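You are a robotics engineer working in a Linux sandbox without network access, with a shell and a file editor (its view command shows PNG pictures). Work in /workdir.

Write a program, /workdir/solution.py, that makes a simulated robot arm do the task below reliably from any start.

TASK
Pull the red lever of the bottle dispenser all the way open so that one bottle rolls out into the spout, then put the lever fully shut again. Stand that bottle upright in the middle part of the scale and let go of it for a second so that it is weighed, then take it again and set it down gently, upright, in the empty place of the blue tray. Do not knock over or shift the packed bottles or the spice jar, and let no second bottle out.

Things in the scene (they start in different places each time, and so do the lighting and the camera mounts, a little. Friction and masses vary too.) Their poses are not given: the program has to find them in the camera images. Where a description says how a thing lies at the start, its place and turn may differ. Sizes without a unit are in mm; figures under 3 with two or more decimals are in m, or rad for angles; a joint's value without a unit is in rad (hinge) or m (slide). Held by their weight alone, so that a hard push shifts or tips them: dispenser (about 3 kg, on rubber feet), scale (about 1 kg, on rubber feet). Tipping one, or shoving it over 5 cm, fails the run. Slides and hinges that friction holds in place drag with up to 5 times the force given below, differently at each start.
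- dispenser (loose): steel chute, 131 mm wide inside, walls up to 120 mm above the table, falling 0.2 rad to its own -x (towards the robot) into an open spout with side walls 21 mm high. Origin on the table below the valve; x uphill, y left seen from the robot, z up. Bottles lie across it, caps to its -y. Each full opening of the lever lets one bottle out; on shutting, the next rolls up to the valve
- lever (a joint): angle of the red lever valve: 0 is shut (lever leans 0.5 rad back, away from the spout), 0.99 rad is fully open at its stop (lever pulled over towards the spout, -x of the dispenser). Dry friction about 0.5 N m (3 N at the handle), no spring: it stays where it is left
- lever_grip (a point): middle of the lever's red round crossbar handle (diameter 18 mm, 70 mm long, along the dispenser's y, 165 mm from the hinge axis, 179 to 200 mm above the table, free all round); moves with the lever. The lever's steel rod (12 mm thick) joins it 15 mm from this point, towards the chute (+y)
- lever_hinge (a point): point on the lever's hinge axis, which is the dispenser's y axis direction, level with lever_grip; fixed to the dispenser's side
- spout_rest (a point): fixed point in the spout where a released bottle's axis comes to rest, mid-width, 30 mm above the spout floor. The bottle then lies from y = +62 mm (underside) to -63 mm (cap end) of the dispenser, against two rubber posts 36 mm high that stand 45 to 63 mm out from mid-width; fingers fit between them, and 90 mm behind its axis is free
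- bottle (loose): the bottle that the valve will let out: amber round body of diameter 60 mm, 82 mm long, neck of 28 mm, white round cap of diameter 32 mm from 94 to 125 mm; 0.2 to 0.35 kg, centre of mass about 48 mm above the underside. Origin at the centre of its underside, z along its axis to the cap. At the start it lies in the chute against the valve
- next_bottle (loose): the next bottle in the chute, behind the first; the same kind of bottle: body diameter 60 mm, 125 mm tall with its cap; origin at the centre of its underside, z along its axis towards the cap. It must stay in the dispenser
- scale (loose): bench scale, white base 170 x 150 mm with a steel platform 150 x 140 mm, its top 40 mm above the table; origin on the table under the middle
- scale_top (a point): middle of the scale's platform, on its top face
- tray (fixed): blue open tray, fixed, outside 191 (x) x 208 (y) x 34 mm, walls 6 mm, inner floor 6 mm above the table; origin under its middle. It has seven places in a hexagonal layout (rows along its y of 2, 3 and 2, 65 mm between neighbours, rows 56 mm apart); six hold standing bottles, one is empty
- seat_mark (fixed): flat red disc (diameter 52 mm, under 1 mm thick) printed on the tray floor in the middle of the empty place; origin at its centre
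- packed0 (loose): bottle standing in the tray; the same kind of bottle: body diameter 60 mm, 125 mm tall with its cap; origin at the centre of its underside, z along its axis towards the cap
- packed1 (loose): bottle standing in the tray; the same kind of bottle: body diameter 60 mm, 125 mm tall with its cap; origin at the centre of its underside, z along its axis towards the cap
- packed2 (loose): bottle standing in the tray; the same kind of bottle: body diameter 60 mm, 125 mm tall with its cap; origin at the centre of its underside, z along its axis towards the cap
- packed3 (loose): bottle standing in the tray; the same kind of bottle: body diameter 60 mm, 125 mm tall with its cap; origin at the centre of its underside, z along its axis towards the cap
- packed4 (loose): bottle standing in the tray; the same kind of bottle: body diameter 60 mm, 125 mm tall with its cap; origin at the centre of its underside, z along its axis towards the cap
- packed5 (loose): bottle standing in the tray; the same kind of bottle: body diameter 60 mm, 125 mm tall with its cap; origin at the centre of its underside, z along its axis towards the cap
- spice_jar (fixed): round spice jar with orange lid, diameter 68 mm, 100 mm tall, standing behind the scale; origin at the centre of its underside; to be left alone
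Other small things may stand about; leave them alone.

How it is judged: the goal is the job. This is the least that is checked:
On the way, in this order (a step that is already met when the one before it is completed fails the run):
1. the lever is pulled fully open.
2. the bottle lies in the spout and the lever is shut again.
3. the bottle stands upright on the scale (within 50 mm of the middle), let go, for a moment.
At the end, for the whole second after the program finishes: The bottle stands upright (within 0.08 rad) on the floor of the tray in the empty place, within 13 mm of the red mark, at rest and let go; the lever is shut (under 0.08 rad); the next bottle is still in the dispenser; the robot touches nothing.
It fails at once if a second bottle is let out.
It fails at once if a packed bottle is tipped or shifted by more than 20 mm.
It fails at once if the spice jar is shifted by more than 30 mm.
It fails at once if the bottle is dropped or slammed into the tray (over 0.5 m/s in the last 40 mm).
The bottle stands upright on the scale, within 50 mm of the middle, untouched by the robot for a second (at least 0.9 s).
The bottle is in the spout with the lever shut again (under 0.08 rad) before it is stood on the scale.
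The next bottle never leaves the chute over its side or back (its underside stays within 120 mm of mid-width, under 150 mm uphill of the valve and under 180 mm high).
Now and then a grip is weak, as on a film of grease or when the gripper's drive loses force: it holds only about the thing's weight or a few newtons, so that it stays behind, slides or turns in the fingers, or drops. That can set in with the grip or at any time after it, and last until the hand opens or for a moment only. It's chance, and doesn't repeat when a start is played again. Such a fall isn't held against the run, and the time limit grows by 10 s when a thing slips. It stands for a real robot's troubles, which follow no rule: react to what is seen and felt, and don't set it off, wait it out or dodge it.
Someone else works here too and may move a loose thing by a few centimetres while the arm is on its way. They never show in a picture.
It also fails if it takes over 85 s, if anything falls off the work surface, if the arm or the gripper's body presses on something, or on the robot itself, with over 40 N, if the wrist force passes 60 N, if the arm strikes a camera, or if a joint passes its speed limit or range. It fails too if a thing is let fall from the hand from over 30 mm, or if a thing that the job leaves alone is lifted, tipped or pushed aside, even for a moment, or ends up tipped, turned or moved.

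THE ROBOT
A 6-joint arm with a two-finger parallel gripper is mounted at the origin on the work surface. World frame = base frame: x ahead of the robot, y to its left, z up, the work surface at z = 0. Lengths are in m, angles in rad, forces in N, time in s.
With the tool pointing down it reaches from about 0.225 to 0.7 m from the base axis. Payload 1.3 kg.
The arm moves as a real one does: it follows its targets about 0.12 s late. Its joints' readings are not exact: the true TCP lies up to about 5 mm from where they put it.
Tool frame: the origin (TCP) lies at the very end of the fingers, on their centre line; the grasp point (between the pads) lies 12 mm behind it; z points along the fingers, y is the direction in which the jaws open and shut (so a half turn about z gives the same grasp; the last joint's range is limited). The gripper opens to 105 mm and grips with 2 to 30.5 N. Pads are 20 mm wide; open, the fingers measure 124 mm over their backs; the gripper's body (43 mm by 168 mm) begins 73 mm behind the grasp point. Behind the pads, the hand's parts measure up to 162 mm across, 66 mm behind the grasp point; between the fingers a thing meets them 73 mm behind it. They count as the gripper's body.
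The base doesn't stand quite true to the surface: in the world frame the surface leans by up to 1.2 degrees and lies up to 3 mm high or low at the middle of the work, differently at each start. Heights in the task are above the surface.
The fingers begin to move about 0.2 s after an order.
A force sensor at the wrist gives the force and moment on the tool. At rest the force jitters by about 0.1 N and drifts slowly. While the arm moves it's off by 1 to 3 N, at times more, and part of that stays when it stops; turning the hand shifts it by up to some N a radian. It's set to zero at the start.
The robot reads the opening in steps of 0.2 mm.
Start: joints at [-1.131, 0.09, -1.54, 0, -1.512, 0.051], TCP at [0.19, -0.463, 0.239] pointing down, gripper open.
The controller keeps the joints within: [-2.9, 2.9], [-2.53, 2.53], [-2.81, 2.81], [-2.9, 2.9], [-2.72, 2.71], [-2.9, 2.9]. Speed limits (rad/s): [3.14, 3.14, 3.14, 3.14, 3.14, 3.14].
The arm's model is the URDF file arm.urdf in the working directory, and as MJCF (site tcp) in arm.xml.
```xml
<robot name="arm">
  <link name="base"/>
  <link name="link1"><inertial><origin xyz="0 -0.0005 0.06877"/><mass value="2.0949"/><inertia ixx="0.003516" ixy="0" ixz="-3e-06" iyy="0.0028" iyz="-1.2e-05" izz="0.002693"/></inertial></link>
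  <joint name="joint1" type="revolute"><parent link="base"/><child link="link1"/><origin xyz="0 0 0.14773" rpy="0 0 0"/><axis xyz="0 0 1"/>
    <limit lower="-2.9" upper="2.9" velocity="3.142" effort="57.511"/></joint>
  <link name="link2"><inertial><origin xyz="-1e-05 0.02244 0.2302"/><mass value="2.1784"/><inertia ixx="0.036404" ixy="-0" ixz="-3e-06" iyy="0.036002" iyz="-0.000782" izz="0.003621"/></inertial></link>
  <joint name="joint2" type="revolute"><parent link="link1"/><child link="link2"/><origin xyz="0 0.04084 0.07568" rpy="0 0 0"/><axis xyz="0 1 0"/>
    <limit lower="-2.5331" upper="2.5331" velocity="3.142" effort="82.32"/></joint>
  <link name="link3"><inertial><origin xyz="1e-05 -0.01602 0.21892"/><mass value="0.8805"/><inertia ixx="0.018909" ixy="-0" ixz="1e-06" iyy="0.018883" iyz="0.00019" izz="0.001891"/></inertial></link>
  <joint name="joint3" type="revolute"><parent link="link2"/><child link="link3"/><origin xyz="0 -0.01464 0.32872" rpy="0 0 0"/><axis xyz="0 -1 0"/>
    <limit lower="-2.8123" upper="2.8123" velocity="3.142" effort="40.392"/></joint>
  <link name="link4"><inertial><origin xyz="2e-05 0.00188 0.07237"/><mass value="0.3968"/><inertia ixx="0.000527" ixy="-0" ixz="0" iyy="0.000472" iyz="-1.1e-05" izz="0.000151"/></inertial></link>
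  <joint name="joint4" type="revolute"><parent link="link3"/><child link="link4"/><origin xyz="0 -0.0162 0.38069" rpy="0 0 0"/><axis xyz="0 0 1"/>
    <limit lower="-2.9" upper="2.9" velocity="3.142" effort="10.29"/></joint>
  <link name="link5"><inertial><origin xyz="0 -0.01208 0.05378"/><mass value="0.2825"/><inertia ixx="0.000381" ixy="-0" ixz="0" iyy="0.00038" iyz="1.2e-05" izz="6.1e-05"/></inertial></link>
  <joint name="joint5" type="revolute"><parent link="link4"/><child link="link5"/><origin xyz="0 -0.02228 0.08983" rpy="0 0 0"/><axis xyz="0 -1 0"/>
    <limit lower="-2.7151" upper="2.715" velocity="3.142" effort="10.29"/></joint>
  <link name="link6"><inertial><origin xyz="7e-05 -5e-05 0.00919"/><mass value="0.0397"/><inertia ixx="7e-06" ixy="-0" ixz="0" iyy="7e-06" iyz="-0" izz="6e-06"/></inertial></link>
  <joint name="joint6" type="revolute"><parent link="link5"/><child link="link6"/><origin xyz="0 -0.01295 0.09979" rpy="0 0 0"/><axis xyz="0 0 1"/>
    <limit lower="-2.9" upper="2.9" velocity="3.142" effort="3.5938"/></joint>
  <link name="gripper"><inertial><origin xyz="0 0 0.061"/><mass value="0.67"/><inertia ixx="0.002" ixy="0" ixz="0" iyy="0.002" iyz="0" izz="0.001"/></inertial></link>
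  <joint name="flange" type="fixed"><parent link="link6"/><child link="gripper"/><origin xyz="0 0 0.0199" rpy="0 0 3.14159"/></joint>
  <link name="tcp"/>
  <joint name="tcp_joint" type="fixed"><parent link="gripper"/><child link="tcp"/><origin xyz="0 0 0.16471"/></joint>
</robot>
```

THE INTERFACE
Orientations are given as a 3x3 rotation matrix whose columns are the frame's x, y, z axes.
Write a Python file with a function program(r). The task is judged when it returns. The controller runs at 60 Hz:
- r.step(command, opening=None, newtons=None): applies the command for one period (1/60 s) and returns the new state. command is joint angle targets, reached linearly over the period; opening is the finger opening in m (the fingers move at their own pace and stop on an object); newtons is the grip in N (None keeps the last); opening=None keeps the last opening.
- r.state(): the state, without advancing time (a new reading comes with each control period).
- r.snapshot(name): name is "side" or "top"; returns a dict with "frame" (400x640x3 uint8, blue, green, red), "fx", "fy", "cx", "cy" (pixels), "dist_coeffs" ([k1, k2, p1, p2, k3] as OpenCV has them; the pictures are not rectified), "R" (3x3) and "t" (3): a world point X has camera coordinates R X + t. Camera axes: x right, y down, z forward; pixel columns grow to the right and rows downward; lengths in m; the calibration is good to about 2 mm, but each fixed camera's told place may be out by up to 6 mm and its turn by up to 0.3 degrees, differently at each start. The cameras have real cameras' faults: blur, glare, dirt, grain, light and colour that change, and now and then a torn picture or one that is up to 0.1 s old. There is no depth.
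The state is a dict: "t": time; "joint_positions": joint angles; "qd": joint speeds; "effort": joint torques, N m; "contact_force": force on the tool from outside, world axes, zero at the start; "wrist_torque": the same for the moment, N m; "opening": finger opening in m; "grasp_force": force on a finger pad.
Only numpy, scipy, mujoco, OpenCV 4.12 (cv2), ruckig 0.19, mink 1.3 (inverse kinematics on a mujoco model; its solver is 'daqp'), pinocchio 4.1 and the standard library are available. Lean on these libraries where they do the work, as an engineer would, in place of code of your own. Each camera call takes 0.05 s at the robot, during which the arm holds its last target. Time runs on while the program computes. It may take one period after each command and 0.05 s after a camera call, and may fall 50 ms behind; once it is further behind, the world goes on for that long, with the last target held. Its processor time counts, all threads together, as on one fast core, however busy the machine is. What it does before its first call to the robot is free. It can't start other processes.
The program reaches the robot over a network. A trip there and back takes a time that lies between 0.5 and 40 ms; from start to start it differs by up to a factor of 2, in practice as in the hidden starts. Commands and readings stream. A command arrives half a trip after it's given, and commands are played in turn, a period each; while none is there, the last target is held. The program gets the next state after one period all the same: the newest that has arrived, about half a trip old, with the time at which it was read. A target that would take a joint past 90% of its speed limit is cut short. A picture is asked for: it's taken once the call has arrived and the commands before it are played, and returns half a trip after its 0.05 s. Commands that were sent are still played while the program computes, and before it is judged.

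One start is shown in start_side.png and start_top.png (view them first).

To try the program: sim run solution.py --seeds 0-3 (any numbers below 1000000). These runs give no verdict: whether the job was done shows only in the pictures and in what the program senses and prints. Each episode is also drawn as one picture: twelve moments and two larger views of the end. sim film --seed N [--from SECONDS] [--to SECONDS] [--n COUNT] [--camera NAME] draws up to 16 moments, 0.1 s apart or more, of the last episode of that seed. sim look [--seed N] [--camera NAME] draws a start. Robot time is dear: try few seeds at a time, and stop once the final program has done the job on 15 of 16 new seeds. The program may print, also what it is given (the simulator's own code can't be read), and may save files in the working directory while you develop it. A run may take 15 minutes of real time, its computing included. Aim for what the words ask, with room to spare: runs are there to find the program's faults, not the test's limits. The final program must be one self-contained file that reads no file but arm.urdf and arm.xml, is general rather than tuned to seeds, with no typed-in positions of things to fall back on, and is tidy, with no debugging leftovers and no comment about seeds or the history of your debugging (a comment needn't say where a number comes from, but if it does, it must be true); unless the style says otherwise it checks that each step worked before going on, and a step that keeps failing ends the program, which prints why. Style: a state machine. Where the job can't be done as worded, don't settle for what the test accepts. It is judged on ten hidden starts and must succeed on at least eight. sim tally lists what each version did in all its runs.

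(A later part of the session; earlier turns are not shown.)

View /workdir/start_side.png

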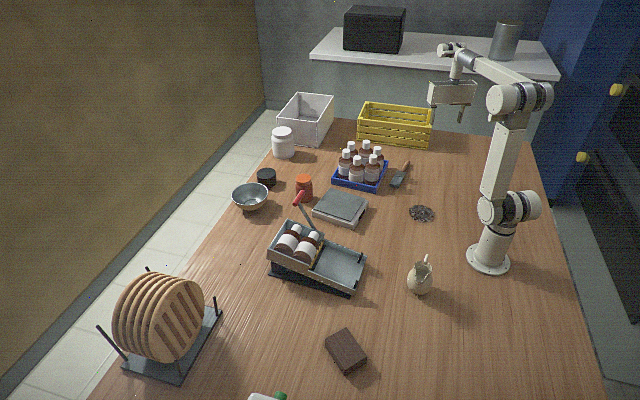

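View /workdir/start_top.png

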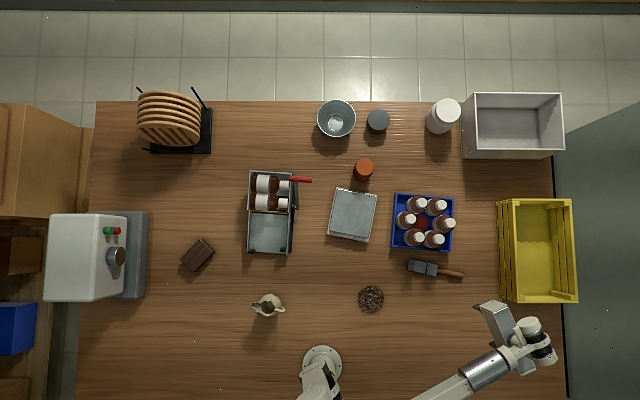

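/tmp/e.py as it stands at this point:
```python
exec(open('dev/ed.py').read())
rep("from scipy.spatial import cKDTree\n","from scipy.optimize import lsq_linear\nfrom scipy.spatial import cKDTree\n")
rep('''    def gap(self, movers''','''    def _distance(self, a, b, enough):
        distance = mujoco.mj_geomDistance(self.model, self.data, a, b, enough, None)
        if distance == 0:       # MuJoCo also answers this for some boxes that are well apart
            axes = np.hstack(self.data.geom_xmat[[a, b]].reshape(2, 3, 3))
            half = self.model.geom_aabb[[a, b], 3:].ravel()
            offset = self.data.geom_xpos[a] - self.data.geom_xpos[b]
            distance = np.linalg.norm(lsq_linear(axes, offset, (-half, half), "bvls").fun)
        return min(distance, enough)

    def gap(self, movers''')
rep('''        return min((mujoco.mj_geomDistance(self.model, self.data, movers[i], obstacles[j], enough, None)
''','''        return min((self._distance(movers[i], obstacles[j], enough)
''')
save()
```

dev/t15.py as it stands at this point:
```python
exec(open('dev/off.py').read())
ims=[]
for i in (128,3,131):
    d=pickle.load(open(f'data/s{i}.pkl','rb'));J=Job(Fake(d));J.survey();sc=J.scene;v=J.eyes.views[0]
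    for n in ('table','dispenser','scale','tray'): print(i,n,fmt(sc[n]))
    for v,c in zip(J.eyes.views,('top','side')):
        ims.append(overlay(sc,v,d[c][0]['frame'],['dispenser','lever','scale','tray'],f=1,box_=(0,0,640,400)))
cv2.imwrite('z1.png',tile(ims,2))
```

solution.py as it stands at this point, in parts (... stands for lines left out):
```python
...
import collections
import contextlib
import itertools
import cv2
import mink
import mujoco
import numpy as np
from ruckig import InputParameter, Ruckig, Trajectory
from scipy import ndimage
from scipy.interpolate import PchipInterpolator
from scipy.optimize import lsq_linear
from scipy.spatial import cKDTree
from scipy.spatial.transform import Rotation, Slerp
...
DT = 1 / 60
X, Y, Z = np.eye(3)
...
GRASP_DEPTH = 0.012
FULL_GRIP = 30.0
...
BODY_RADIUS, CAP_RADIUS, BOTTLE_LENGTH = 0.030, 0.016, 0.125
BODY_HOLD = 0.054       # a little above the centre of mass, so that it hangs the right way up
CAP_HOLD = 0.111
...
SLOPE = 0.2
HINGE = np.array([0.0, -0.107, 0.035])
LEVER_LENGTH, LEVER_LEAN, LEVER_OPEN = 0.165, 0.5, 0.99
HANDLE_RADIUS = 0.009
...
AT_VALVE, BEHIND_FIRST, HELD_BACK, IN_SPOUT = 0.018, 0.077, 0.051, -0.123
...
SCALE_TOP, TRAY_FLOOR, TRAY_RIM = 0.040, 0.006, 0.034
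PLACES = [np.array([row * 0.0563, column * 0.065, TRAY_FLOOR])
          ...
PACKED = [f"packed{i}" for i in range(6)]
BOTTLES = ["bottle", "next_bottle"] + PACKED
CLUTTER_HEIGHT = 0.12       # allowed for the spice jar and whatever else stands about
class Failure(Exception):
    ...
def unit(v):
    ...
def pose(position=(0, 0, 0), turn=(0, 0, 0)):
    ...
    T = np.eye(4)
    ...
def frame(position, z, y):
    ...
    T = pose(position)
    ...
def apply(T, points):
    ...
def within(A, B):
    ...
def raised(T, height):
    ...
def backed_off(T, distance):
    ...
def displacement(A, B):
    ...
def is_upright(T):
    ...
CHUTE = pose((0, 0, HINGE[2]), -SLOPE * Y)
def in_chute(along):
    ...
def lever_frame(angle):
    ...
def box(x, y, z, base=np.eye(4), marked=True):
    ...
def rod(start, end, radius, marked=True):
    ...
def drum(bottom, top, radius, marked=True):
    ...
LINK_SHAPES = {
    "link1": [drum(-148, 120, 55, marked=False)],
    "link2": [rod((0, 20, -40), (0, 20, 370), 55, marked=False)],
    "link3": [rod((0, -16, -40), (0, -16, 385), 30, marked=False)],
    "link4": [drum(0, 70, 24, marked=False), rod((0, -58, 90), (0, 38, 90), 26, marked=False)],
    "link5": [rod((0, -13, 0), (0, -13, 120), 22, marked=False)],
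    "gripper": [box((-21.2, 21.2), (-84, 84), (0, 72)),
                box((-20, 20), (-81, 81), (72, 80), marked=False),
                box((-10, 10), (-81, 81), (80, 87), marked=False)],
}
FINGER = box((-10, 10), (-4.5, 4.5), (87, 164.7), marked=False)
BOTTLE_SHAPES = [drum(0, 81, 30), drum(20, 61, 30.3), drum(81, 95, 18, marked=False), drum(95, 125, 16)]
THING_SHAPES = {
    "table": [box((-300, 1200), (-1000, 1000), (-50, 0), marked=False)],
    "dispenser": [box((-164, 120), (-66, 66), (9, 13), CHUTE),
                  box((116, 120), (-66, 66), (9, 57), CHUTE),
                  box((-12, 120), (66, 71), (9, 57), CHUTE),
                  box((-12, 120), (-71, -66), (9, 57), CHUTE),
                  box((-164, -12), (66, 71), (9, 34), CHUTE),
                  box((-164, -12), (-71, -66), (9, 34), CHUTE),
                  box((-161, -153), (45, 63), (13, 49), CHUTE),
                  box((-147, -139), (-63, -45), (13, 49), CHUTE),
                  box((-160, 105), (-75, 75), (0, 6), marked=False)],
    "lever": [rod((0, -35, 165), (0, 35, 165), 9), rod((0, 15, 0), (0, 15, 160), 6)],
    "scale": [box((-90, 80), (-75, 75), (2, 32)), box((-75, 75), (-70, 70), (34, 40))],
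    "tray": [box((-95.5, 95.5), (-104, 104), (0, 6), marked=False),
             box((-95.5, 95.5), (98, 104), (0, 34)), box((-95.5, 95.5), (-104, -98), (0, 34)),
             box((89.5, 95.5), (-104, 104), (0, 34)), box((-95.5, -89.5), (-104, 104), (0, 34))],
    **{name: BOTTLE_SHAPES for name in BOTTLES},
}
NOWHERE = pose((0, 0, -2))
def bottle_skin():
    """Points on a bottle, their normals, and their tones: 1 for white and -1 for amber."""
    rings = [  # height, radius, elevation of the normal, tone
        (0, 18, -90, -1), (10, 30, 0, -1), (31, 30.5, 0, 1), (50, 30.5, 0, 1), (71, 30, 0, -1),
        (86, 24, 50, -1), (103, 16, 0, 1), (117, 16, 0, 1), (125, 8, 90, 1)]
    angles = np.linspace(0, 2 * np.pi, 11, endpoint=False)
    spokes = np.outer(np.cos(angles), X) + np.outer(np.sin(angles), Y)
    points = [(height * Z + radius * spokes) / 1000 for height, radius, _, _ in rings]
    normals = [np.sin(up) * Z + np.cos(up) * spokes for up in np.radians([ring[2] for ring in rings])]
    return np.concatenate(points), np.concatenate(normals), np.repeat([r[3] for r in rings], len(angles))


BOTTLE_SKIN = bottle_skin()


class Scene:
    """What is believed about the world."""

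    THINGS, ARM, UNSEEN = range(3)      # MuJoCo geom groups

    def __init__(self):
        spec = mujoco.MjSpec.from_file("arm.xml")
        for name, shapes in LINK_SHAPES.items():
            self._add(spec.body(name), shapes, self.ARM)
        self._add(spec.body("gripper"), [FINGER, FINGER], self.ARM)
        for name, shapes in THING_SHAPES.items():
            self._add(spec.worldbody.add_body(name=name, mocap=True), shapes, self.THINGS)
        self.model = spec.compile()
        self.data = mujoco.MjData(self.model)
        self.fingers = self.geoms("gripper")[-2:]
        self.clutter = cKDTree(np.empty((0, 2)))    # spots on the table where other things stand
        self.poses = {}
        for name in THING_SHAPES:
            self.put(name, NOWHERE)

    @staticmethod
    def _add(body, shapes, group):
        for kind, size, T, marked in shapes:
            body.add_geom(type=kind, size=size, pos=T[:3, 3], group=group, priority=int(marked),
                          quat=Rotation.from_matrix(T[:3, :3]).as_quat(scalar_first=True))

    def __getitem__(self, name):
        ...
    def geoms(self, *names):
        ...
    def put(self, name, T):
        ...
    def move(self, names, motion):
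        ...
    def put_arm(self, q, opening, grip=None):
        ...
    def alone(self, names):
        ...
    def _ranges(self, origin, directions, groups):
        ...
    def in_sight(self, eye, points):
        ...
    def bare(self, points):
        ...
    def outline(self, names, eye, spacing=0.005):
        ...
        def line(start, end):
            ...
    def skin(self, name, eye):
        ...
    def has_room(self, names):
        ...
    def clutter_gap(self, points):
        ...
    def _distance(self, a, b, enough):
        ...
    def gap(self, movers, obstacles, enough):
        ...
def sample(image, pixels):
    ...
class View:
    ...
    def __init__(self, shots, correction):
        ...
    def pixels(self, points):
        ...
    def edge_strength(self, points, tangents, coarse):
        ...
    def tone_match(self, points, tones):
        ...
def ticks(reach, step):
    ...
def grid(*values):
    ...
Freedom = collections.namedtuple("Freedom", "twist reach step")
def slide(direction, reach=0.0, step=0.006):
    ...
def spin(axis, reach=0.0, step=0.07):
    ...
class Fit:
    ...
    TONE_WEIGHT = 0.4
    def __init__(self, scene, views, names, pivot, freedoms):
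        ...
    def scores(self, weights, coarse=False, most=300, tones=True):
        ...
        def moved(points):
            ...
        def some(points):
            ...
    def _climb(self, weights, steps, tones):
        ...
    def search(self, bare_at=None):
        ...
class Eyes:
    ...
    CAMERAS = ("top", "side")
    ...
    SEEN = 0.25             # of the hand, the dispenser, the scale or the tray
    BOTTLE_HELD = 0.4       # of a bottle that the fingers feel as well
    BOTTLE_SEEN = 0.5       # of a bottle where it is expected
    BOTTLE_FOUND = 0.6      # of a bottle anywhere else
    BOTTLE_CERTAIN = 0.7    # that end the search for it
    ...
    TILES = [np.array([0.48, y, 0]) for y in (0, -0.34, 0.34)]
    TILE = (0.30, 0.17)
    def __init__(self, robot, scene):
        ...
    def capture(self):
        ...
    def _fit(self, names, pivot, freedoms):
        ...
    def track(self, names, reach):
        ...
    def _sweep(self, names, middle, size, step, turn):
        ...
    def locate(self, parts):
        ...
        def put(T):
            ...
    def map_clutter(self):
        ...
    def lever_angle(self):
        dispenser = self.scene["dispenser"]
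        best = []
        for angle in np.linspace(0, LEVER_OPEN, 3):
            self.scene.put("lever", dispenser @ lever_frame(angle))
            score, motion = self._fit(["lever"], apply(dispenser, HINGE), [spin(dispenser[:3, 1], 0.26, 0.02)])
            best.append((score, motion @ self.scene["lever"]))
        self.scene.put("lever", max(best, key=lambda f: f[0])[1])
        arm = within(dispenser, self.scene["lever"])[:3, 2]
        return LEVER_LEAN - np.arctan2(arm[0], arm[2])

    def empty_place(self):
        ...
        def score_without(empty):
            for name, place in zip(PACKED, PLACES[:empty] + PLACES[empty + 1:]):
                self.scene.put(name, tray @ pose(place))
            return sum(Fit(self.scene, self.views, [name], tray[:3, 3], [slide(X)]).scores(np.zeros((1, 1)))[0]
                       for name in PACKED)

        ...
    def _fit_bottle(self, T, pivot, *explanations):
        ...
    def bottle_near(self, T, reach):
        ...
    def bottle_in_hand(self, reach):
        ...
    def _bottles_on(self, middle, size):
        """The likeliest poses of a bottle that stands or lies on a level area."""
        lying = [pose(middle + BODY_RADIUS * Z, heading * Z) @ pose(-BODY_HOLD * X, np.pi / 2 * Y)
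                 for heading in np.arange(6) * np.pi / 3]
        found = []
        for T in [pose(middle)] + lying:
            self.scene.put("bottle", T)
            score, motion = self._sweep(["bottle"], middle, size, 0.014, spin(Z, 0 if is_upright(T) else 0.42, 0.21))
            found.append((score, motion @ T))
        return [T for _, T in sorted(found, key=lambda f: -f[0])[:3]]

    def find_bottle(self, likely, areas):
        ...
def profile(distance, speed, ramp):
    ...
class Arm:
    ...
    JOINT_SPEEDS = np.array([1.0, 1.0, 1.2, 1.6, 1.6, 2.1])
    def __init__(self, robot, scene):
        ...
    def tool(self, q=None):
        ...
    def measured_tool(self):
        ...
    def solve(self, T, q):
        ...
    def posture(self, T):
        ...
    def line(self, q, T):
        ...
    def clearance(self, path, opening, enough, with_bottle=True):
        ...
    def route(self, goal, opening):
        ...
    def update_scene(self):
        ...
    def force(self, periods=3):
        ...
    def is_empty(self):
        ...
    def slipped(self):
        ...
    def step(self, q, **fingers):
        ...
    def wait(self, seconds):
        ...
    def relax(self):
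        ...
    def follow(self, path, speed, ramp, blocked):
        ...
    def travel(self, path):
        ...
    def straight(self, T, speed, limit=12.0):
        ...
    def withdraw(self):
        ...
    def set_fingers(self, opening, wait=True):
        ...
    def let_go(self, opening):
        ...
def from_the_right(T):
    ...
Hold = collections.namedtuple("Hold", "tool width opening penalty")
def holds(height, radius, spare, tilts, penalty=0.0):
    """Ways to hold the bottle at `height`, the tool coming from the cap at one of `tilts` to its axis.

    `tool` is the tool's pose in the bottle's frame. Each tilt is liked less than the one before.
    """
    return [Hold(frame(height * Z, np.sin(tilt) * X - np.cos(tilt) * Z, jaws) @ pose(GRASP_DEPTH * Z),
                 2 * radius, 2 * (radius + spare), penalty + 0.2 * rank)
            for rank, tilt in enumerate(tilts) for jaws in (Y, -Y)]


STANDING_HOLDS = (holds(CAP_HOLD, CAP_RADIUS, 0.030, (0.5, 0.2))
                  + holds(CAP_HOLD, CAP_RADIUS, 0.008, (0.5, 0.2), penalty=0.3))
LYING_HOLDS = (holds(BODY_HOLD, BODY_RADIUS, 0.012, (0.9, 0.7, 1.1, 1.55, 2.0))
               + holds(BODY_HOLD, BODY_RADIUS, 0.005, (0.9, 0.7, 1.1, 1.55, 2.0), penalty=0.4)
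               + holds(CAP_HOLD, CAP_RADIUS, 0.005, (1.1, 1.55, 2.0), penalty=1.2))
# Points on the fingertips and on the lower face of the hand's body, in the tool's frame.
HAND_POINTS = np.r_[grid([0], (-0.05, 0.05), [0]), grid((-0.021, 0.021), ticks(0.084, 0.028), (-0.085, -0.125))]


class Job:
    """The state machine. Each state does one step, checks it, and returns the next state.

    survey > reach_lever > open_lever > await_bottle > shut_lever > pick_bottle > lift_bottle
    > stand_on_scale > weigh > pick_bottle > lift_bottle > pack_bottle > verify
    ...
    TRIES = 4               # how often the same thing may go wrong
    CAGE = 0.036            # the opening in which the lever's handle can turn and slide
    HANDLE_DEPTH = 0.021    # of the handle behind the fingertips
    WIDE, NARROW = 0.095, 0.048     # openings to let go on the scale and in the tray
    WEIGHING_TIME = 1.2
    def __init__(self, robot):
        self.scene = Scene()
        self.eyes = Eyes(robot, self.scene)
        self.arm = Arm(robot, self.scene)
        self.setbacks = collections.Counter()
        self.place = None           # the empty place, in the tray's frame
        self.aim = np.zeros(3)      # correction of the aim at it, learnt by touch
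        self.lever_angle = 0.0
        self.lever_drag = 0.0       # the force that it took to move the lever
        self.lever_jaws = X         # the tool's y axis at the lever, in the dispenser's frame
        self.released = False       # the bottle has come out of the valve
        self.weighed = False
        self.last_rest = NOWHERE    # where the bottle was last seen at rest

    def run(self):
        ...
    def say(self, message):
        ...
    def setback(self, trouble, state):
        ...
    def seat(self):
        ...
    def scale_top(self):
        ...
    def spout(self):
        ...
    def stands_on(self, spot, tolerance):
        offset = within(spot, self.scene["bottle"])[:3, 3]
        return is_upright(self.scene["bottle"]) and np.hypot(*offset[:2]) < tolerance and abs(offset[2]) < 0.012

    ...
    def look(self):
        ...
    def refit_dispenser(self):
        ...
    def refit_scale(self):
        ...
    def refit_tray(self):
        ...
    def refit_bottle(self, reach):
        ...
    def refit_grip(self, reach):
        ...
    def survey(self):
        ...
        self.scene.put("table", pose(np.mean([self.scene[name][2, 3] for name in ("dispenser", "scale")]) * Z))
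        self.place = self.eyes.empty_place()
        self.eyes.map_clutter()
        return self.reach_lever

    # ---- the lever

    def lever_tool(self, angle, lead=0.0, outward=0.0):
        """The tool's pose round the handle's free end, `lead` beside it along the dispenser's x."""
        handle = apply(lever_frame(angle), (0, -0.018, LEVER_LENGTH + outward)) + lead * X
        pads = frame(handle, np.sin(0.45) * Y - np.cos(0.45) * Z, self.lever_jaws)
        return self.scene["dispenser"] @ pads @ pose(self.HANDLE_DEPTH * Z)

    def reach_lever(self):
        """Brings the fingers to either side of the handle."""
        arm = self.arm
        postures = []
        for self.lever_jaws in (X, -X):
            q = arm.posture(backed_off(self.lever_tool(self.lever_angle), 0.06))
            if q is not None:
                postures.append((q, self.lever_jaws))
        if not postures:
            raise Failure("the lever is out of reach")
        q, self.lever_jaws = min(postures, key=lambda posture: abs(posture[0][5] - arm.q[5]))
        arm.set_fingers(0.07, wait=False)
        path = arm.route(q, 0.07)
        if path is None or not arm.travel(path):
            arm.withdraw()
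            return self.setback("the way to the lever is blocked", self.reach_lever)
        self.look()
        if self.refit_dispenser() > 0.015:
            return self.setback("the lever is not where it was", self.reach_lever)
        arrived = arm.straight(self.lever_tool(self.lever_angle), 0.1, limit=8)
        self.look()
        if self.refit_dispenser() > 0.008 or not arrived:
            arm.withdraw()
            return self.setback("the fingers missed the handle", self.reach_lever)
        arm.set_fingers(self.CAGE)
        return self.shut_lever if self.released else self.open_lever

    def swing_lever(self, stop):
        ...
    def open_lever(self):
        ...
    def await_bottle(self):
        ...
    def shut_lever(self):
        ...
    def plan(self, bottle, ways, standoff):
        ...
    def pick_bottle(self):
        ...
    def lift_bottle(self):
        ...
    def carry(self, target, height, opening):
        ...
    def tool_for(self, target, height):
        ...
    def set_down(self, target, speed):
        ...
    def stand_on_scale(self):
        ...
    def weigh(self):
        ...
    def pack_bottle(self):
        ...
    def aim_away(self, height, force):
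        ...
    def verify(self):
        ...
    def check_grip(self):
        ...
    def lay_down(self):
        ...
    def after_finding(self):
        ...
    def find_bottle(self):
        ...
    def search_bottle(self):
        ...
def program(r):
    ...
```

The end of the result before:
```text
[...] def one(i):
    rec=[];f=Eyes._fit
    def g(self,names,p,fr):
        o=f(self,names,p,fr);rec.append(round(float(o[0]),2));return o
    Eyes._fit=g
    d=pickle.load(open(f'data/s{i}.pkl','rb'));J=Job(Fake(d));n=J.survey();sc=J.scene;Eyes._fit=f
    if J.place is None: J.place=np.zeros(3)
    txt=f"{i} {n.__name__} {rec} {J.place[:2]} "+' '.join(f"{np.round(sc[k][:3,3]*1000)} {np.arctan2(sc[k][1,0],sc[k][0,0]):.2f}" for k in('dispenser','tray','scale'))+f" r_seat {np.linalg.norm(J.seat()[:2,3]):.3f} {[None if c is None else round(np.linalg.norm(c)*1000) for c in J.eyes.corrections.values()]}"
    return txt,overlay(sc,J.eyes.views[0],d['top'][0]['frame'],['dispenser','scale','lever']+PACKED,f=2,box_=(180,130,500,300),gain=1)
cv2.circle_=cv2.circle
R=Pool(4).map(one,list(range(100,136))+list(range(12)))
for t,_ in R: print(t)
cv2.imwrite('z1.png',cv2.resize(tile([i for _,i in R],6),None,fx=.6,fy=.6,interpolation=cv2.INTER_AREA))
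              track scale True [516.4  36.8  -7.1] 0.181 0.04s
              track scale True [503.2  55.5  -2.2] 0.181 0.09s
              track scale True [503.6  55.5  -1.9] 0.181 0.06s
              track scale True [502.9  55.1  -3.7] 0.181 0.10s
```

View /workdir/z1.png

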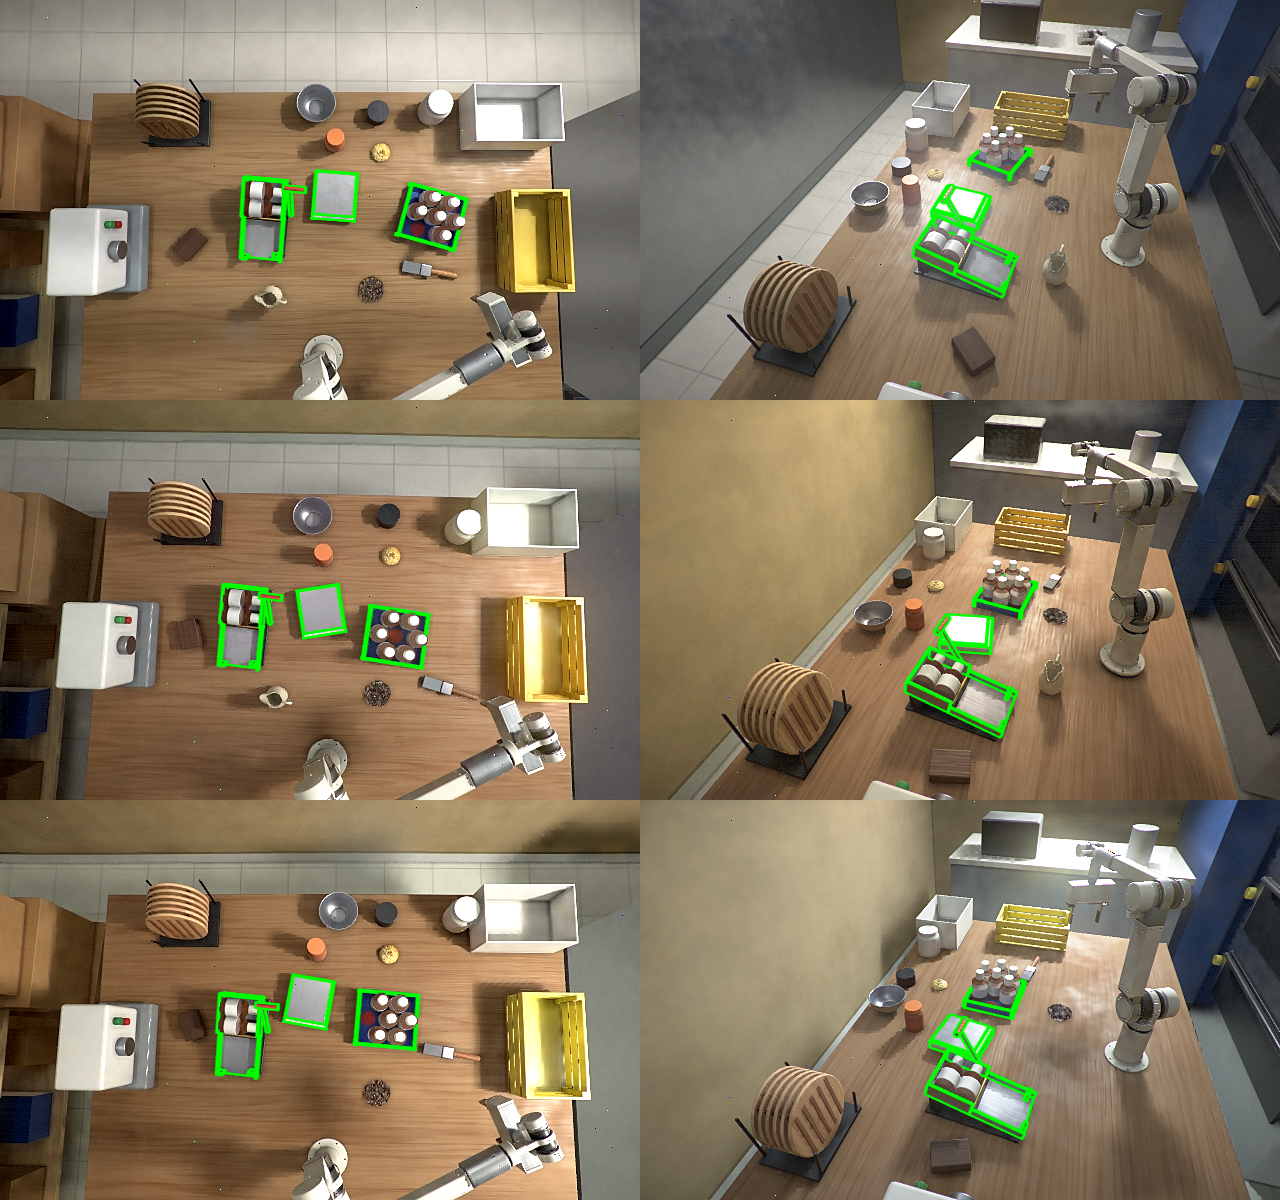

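```bash
cd /workdir && cat > dev/t15.py <<'E'
exec(open('dev/t14.py').read().split('def safe')[0])
cl=Arm.clearance;ps=Arm.posture;rt=Arm.route
def clearance(s,path,op,en,with_bottle=True):
    v=cl(s,path,op,en,with_bottle)
    if s.grip is not None:
        sc=s.scene;best=(1,)
        for k,q in enumerate(path):
            sc.put_arm(q,op,s.grip)
            for a in sc.geoms('link3','link4','link5','gripper',*(['bottle']*with_bottle)):
                for b in sc.geoms(*[n for n in THING_SHAPES if n!='bottle'],'link1','link2'):
                    na,nb=[sc.model.body(sc.model.geom_bodyid[g]).name for g in (a,b)]
                    if na=='link3' and nb=='link2':continue
                    best=min(best,(sc._distance(a,b,.05),k,na,nb))
        s.update_scene()
        print('   ',len(path),round(v,4),best)
    return v
def route(s,goal,op):
    print('route',s.grip is None,np.round(s.q,2),np.round(goal,2),np.round(s.tool()[:3,3],3),np.round(s.tool(goal)[:3,3],3))
    return rt(s,goal,op)
def posture(s,T):
    q=ps(s,T)
    if s.grip is not None: print('post',np.round(T[:3,3],3),np.round(T[:3,2],2),None if q is None else np.round(q,2))
    return q
Arm.clearance=clearance;Arm.route=route;Arm.posture=posture
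for i in (128,):
    print(i)
    one(i)
E
OMP_NUM_THREADS=1 python3 dev/t15.py 2>&1| head -70
```

```text
128
route True [-1.13  0.09 -1.54  0.   -1.51  0.05] [-0.08  0.28 -1.4   0.45 -1.47  1.54] [ 0.189 -0.462  0.237] [0.564 0.056 0.219]
route True [-0.09  0.27 -1.39  0.45 -1.49  1.54] [ 0.63 -0.12 -2.   -0.03 -1.2   2.31] [0.564 0.052 0.228] [0.367 0.225 0.124]
Traceback (most recent call last):
  File "/workdir/dev/t15.py", line 27, in <module>
    one(i)
    ~~~^^^
  File "<string>", line 20, in one
TypeError: cannot unpack non-iterable NoneType object
```

```bash
cd /workdir && cat > dev/t15.py <<'E'
exec(open('dev/off.py').read())
ims=[]
for i in (128,3,103):
    d=pickle.load(open(f'data/s{i}.pkl','rb'));J=Job(Fake(d));J.survey();sc=J.scene;a=J.arm
    sc.put('bottle',J.spout());sc.put('next_bottle',sc['dispenser']@in_chute(AT_VALVE));B=sc['bottle'];rows=[]
    for hi,h in enumerate(LYING_HOLDS[:10:2]):
        for an in np.linspace(0,2*np.pi,48,endpoint=False):
            T=B@pose(turn=an*Z)@h.tool
            if T[2,2]<-.3 and abs(T[2,1])<.5:
                q=a.posture(backed_off(T,.08))
                if q is None: T=T@pose(turn=np.pi*Z);q=a.posture(backed_off(T,.08))
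                l=a.line(q,T);g=a.clearance(l[::-1],h.opening,.01,False);k=sc.clutter_gap(apply(T,HAND_POINTS))
                if g>.002: rows.append((h.penalty+T[2,2]+.5*(1-g/.01)+max(0,1-k/.04),hi,np.round(T[:3,2],2),round(g*1000),round(k*1000),l[-1]))
    rows.sort(key=lambda r:r[0])
    print(i)
    for r in rows[:10]: print('  ',round(r[0],2),*r[1:5])
    q=[r for r in rows if r[1]==0][0][5];sc.put_arm(q,.084)
    for v,c in zip(J.eyes.views,('top','side')):
        u,w=v.pixels(sc['gripper'][None,:3,3])[0].astype(int)
        raw=np.median([s['frame'] for s in d[c]],0).astype(np.uint8)
        if c=='top':
            for x,y in v.pixels(np.c_[sc.clutter.data,np.full(sc.clutter.n,.06)]): raw[int(y),int(x)]=(255,0,0)
        ims.append(overlay(sc,v,raw,['gripper'],f=4,box_=(u-70,w-70,u+100,w+70)))
cv2.imwrite('z1.png',tile(ims,2))
E
OMP_NUM_THREADS=1 python3 dev/t15.py; cat dev/tri.py
```

View /workdir/z1.png

```text
128
   -0.4 3 [ 0.07  0.01 -1.  ] 10 83
   -0.28 0 [ 0.11  0.61 -0.78] 8 24
   -0.22 0 [ 0.22  0.6  -0.77] 10 18
   -0.18 3 [ 0.2   0.   -0.98] 10 32
   -0.15 3 [-0.06  0.03 -1.  ] 5 82
   -0.09 4 [ 0.14 -0.43 -0.89] 10 56
   -0.05 3 [ 0.33 -0.01 -0.95] 10 28
   -0.03 2 [ 0.11  0.45 -0.89] 8 25
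   -0.03 4 [ 0.02 -0.42 -0.91] 8 80
   -0.03 4 [ 0.25 -0.44 -0.86] 9 50
3
   -0.4 3 [ 0.07  0.01 -1.  ] 10 65
   -0.38 3 [ 0.2   0.   -0.98] 10 65
   -0.37 2 [ 0.22  0.43 -0.87] 10 36
   -0.35 3 [ 0.33 -0.01 -0.95] 10 66
   -0.34 0 [ 0.12  0.61 -0.78] 8 27
   -0.31 2 [ 0.11  0.45 -0.89] 8 36
   -0.15 3 [-0.06  0.03 -1.  ] 5 98
   -0.1 3 [ 0.45 -0.02 -0.9 ] 6 66
   -0.09 4 [ 0.14 -0.43 -0.89] 10 95
   -0.05 2 [-0.01  0.46 -0.89] 2 38
103
   -0.31 0 [-0.03  0.62 -0.78] 8 26
   -0.24 0 [ 0.07  0.64 -0.77] 10 19
   -0.15 3 [-0.06  0.01 -1.  ] 5 67
   -0.08 3 [ 0.07  0.03 -1.  ] 10 27
   -0.04 2 [-0.    0.46 -0.89] 8 26
   -0.03 4 [ 0.12 -0.4  -0.91] 8 50
   -0.0 0 [ 0.16  0.65 -0.74] 9 13
   0.03 2 [ 0.11  0.47 -0.87] 10 20
   0.06 1 [-0.06  0.76 -0.64] 8 24
   0.09 2 [-0.12  0.44 -0.89] 2 33
import pickle,cv2,numpy as np
def ray(s,uv):
    K=np.array([[s['fx'],0,s['cx']],[0,s['fy'],s['cy']],[0,0,1]])
    n=cv2.undistortPoints(np.array([[uv]],float),K,s['dist_coeffs'])[0,0]
    d=s['R'].T@np.r_[n,1]; return -s['R'].T@s['t'],d/np.linalg.norm(d)
def tri(a,b,u,v):
    A=0;B=0;rs=[ray(a,u),ray(b,v)]
    for o,d in rs:
        M=np.eye(3)-np.outer(d,d);A=A+M;B=B+M@o
    p=np.linalg.solve(A,B); o,d=rs[0]
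    return p,np.linalg.norm(np.cross(p-o,d))
if __name__=='__main__':
    d=pickle.load(open('data/s10.pkl','rb'))
    T=lambda x,y:(220+x/10-.5,170+y/10-.5); S=lambda x,y:(265+(x-900)/10-.5,210+y/10-.5)
    P={'backL':(T(90,82),S(1015,560)),'backR':(T(505,75),S(1167,228)),'stepL':(T(102,470),S(1455,717)),'stepR':(T(512,463),S(1560,372)),
    'lowL0':(T(125,475),S(1437,765)),'endL':(T(142,882),S(1930,940)),'endR':(T(537,880),S(2000,575)),'hand_in':(T(478,130),S(1252,78)),
    'gateL':(T(140,475),S(1458,742)),'gateR':(T(500,468),S(1552,428)),'postR':(T(485,838),S(1945,550)),'postL':(T(170,880),S(1940,855)),
    'lab1':(T(230,375),S(1395,520)),'cap1':(T(445,370),S(1452,385)),'cap2':(T(438,192),S(1266,315))}
    Q={k:tri(d['top'][0],d['side'][0],*v) for k,v in P.items()}
    ex=(Q['backL'][0]+Q['backR'][0]-Q['endL'][0]-Q['endR'][0]);ex[2]=0;ex/=np.linalg.norm(ex);ey=np.cross([0,0,1],ex)
    mid=(Q['backL'][0]+Q['backR'][0]+Q['endL'][0]+Q['endR'][0])/4
    o=mid+ex*((Q['hand_in'][0]-mid)@ex-.0791);o[2]=0
    print(o,ex)
    for k,(p,e) in Q.items(): print(k,np.round(1000*np.array([(p-o)@ex,(p-o)@ey,p[2]]),1),round(e*1000,1))
```

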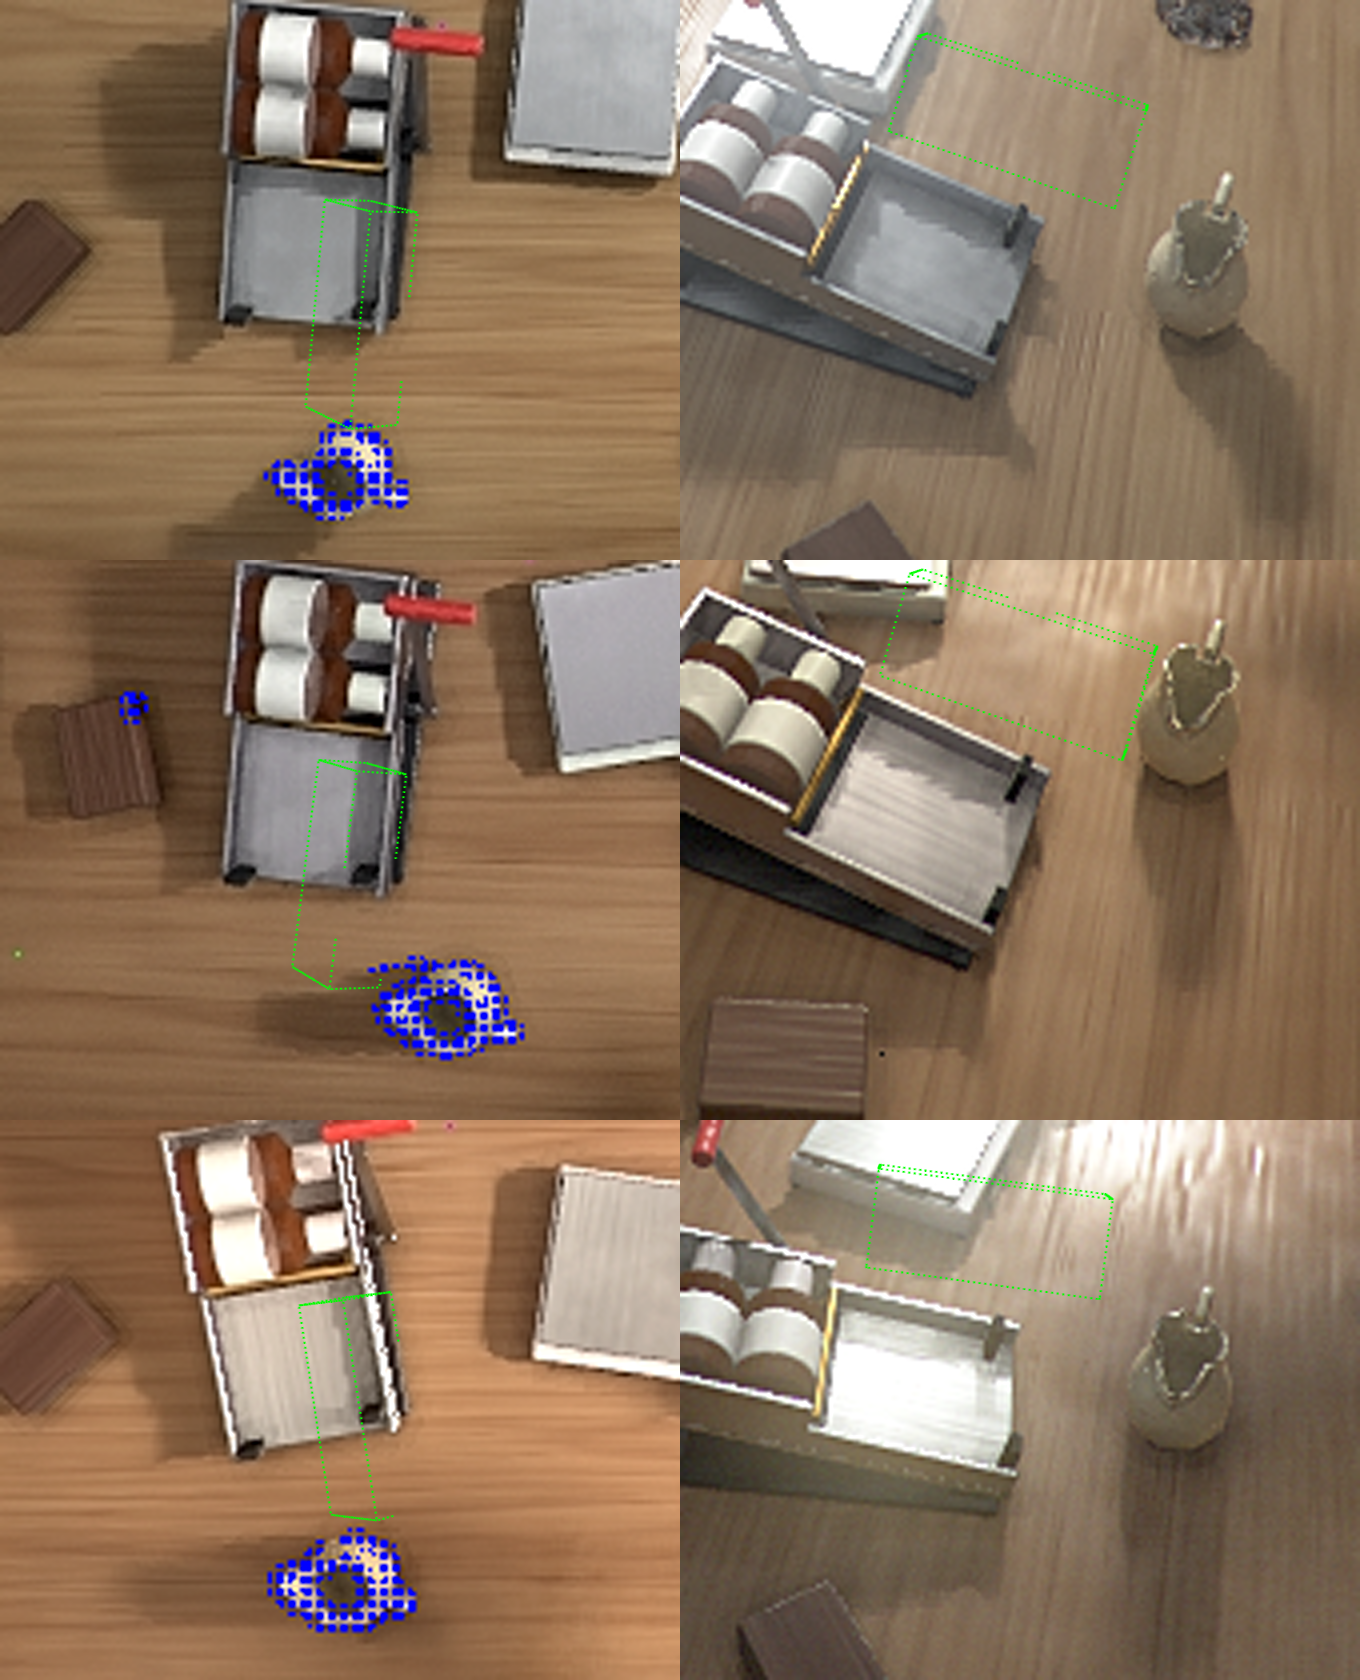

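```bash
cd /workdir && cat > /tmp/e.py <<'E'
exec(open('dev/ed.py').read())
between("LYING_HOLDS = (","# Points on the fingertips",'''LYING_HOLDS = (holds(BODY_HOLD, BODY_RADIUS, 0.012, (0.9, 0.7, 1.1))
               + holds(BODY_HOLD, BODY_RADIUS, 0.005, (0.9, 0.7, 1.1), penalty=0.4)
               # For tight spots; held like this, the bottle may have to be laid down and taken anew.
               + holds(BODY_HOLD, BODY_RADIUS, 0.006, (1.55, 2.0), penalty=1.1)
               + holds(CAP_HOLD, CAP_RADIUS, 0.005, (1.1, 1.55, 2.0), penalty=1.4))
''')
save()
E
python3 /tmp/e.py
cat > dev/t15.py <<'E'
exec(open('dev/off.py').read())
sys.path.insert(0,'dev');from tri import tri
d=pickle.load(open('data/s128.pkl','rb'))
for c in('top','side'): 
    for k in('R','t','dist_coeffs'): d[c][0][k]=np.array(d[c][0][k])
print('rim',tri(d['top'][0],d['side'][0],(267,297),(1057-640,259)),'handle',tri(d['top'][0],d['side'][0],(284,301),(1061-640,246)))
E
python3 dev/t15.py; OMP_NUM_THREADS=1 OPENBLAS_NUM_THREADS=1 python3 dev/t14.py > /tmp/o.txt; grep -c . /tmp/o.txt; grep -E "^(128|3|131) " /tmp/o.txt; grep -c "pick pen0.0" /tmp/o.txt; grep -i error /tmp/o.txt
```

```text
rim (array([0.21652621, 0.18205362, 0.09506946]), np.float64(0.0009129272532417471)) handle (array([0.2058642 , 0.12620312, 0.09305968]), np.float64(0.0019665577865816456))
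48
128 lev c39 k99 zmax237 | pick pen0.0 [ 0.11  0.61 -0.78] c39 k61 zmax237 | app c8 k24 zmax110 | carry [ 0.36  0.7  -0.62] c31 k79 zmax168 | dn c39 k85 zmax128 | cap pen0.0 c35 k99 zmax212 | pack [ 0.38  0.29 -0.88] q3 -1.42 c30 k99 zmax262 | dn c14 k76 zmax261
131 lev c39 k99 zmax237 | pick pen0.0 [ 0.22  0.6  -0.77] c40 k99 zmax229 | app c14 k99 zmax99 | carry [ 0.13  0.77 -0.62] c26 k99 zmax356 | dn c39 k99 zmax120 | cap pen0.0 c35 k99 zmax204 | pack [ 0.27  0.39 -0.88] q3 -1.60 c36 k99 zmax258 | dn c14 k99 zmax258
3 lev c39 k99 zmax237 | pick pen0.4 [ 0.22  0.43 -0.87] c40 k65 zmax223 | app c15 k27 zmax104 | carry [ 0.19  0.87 -0.45] c39 k87 zmax127 | dn c40 k99 zmax120 | cap pen0.0 c30 k99 zmax203 | pack [ 0.34  0.34 -0.88] q3 -1.66 c30 k99 zmax252 | dn c14 k99 zmax251
47
```

```bash
cd /workdir && cat > /tmp/e.py <<'E'
exec(open('dev/ed.py').read())
import re
s=re.sub(r'\n *self\.say\(f"DBG[^\n]*','',s)
rep('''    def _add(body, shapes, group):
''','''    def _add(body, shapes, group):
        """The model is never stepped, so a geom's contact priority is free to say that it is marked."""
''')
rep('''    def lever_tool(self, angle, lead=0.0, outward=0.0):
''','''    def lever_tool(self, angle, lead=0.0, outward=0.0):
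''')
between('''        postures = []
        for self.lever_jaws''','''        arm.set_fingers(0.07, wait=False)''','''        above = backed_off(self.lever_tool(self.lever_angle), 0.06)
        postures = [(arm.posture(above), 1), (arm.posture(above @ pose(turn=np.pi * Z)), -1)]
        postures = [(q, sign) for q, sign in postures if q is not None]
        if not postures:
            raise Failure("the lever is out of reach")
        q, sign = min(postures, key=lambda posture: abs(posture[0][5] - arm.q[5]))
        self.lever_jaws = sign * self.lever_jaws
''')
rep('''        self.last_rest = NOWHERE    # where the bottle was last seen at rest
''','''        self.last_rest = NOWHERE    # where the bottle was last seen at rest
''')
rep('''            score, motion = self._fit(["lever"], apply(dispenser, HINGE), [spin(dispenser[:3, 1], 0.26, 0.02)])
''','''            score, motion = self._fit(["lever"], apply(dispenser, HINGE), [swing])
''')
rep('''        dispenser = self.scene["dispenser"]
        best = []
''','''        """Refits the lever about its hinge and returns its angle."""
        dispenser = self.scene["dispenser"]
        swing = spin(dispenser[:3, 1], 0.26, 0.02)
        fits = []
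''')
rep('''            best.append((score, motion @ self.scene["lever"]))
        self.scene.put("lever", max(best, key=lambda f: f[0])[1])
        arm = within(dispenser, self.scene["lever"])[:3, 2]
        return LEVER_LEAN - np.arctan2(arm[0], arm[2])
''','''            fits.append((score, motion @ self.scene["lever"]))
        self.scene.put("lever", max(fits, key=lambda fit: fit[0])[1])
        x, _, z = within(dispenser, self.scene["lever"])[:3, 2]
        return LEVER_LEAN - np.arctan2(x, z)
''')
rep('''            return sum(Fit(self.scene, self.views, [name], tray[:3, 3], [slide(X)]).scores(np.zeros((1, 1)))[0]
                       for name in PACKED)
''','''            fits = [Fit(self.scene, self.views, [name], tray[:3, 3], [slide(X)]) for name in PACKED]
            return sum(fit.scores(np.zeros((1, 1)))[0] for fit in fits)
''')
rep('''            score, motion = self._sweep(["bottle"], middle, size, 0.014, spin(Z, 0 if is_upright(T) else 0.42, 0.21))
''','''            turn = spin(Z, 0 if is_upright(T) else 0.42, 0.21)
            score, motion = self._sweep(["bottle"], middle, size, 0.014, turn)
''')
rep('''HAND_POINTS = np.r_[grid([0], (-0.05, 0.05), [0]), grid((-0.021, 0.021), ticks(0.084, 0.028), (-0.085, -0.125))]''',
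'''HAND_POINTS = np.r_[grid([0], (-0.05, 0.05), [0]),
                    grid((-0.021, 0.021), ticks(0.084, 0.028), (-0.085, -0.125))]''')
rep("# Points on the fingertips and on the lower face of the hand's body, in the tool's frame.","# Points on the fingertips and on the front half of the hand's body, in the tool's frame.")
rep('''        return is_upright(self.scene["bottle"]) and np.hypot(*offset[:2]) < tolerance and abs(offset[2]) < 0.012
''','''        near = np.hypot(*offset[:2]) < tolerance and abs(offset[2]) < 0.012
        return near and is_upright(self.scene["bottle"])
''')
save()
E
python3 /tmp/e.py; awk 'length>110{print FILENAME": "FNR": "length}' solution.py; grep -n "DBG\|MASS_C" solution.py
python3 - <<'E'
import ast,re,collections
s=open('/workdir/solution.py').read();t=ast.parse(s)
names=set()
for n in ast.walk(t):
    if isinstance(n,(ast.FunctionDef,ast.ClassDef)): names.add(n.name)
    if isinstance(n,ast.Name) and isinstance(n.ctx,ast.Store): names.add(n.id)
    if isinstance(n,ast.Attribute) and isinstance(n.ctx,ast.Store): names.add(n.attr)
    if isinstance(n,ast.alias): names.add(n.name)
    if isinstance(n,ast.arg): names.add(n.arg)
print([n for n in names if len(re.findall(r'\b'+re.escape(n)+r'\b',s))<2])
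E
sed -i "s/    ps=\[\]/    ps=[]/" dev/t14.py; OMP_NUM_THREADS=1 OPENBLAS_NUM_THREADS=1 python3 dev/t14.py | grep -c "pack "
```

```text
solution.py: 606: 112
solution.py: 836: 111
solution.py: 1012: 111
solution.py: 1143: 111
solution.py: 1206: 114
['__getitem__', 'max_jerk', 'program', 'max_velocity', 'numpy', 'max_acceleration', 'target_position']
48
```

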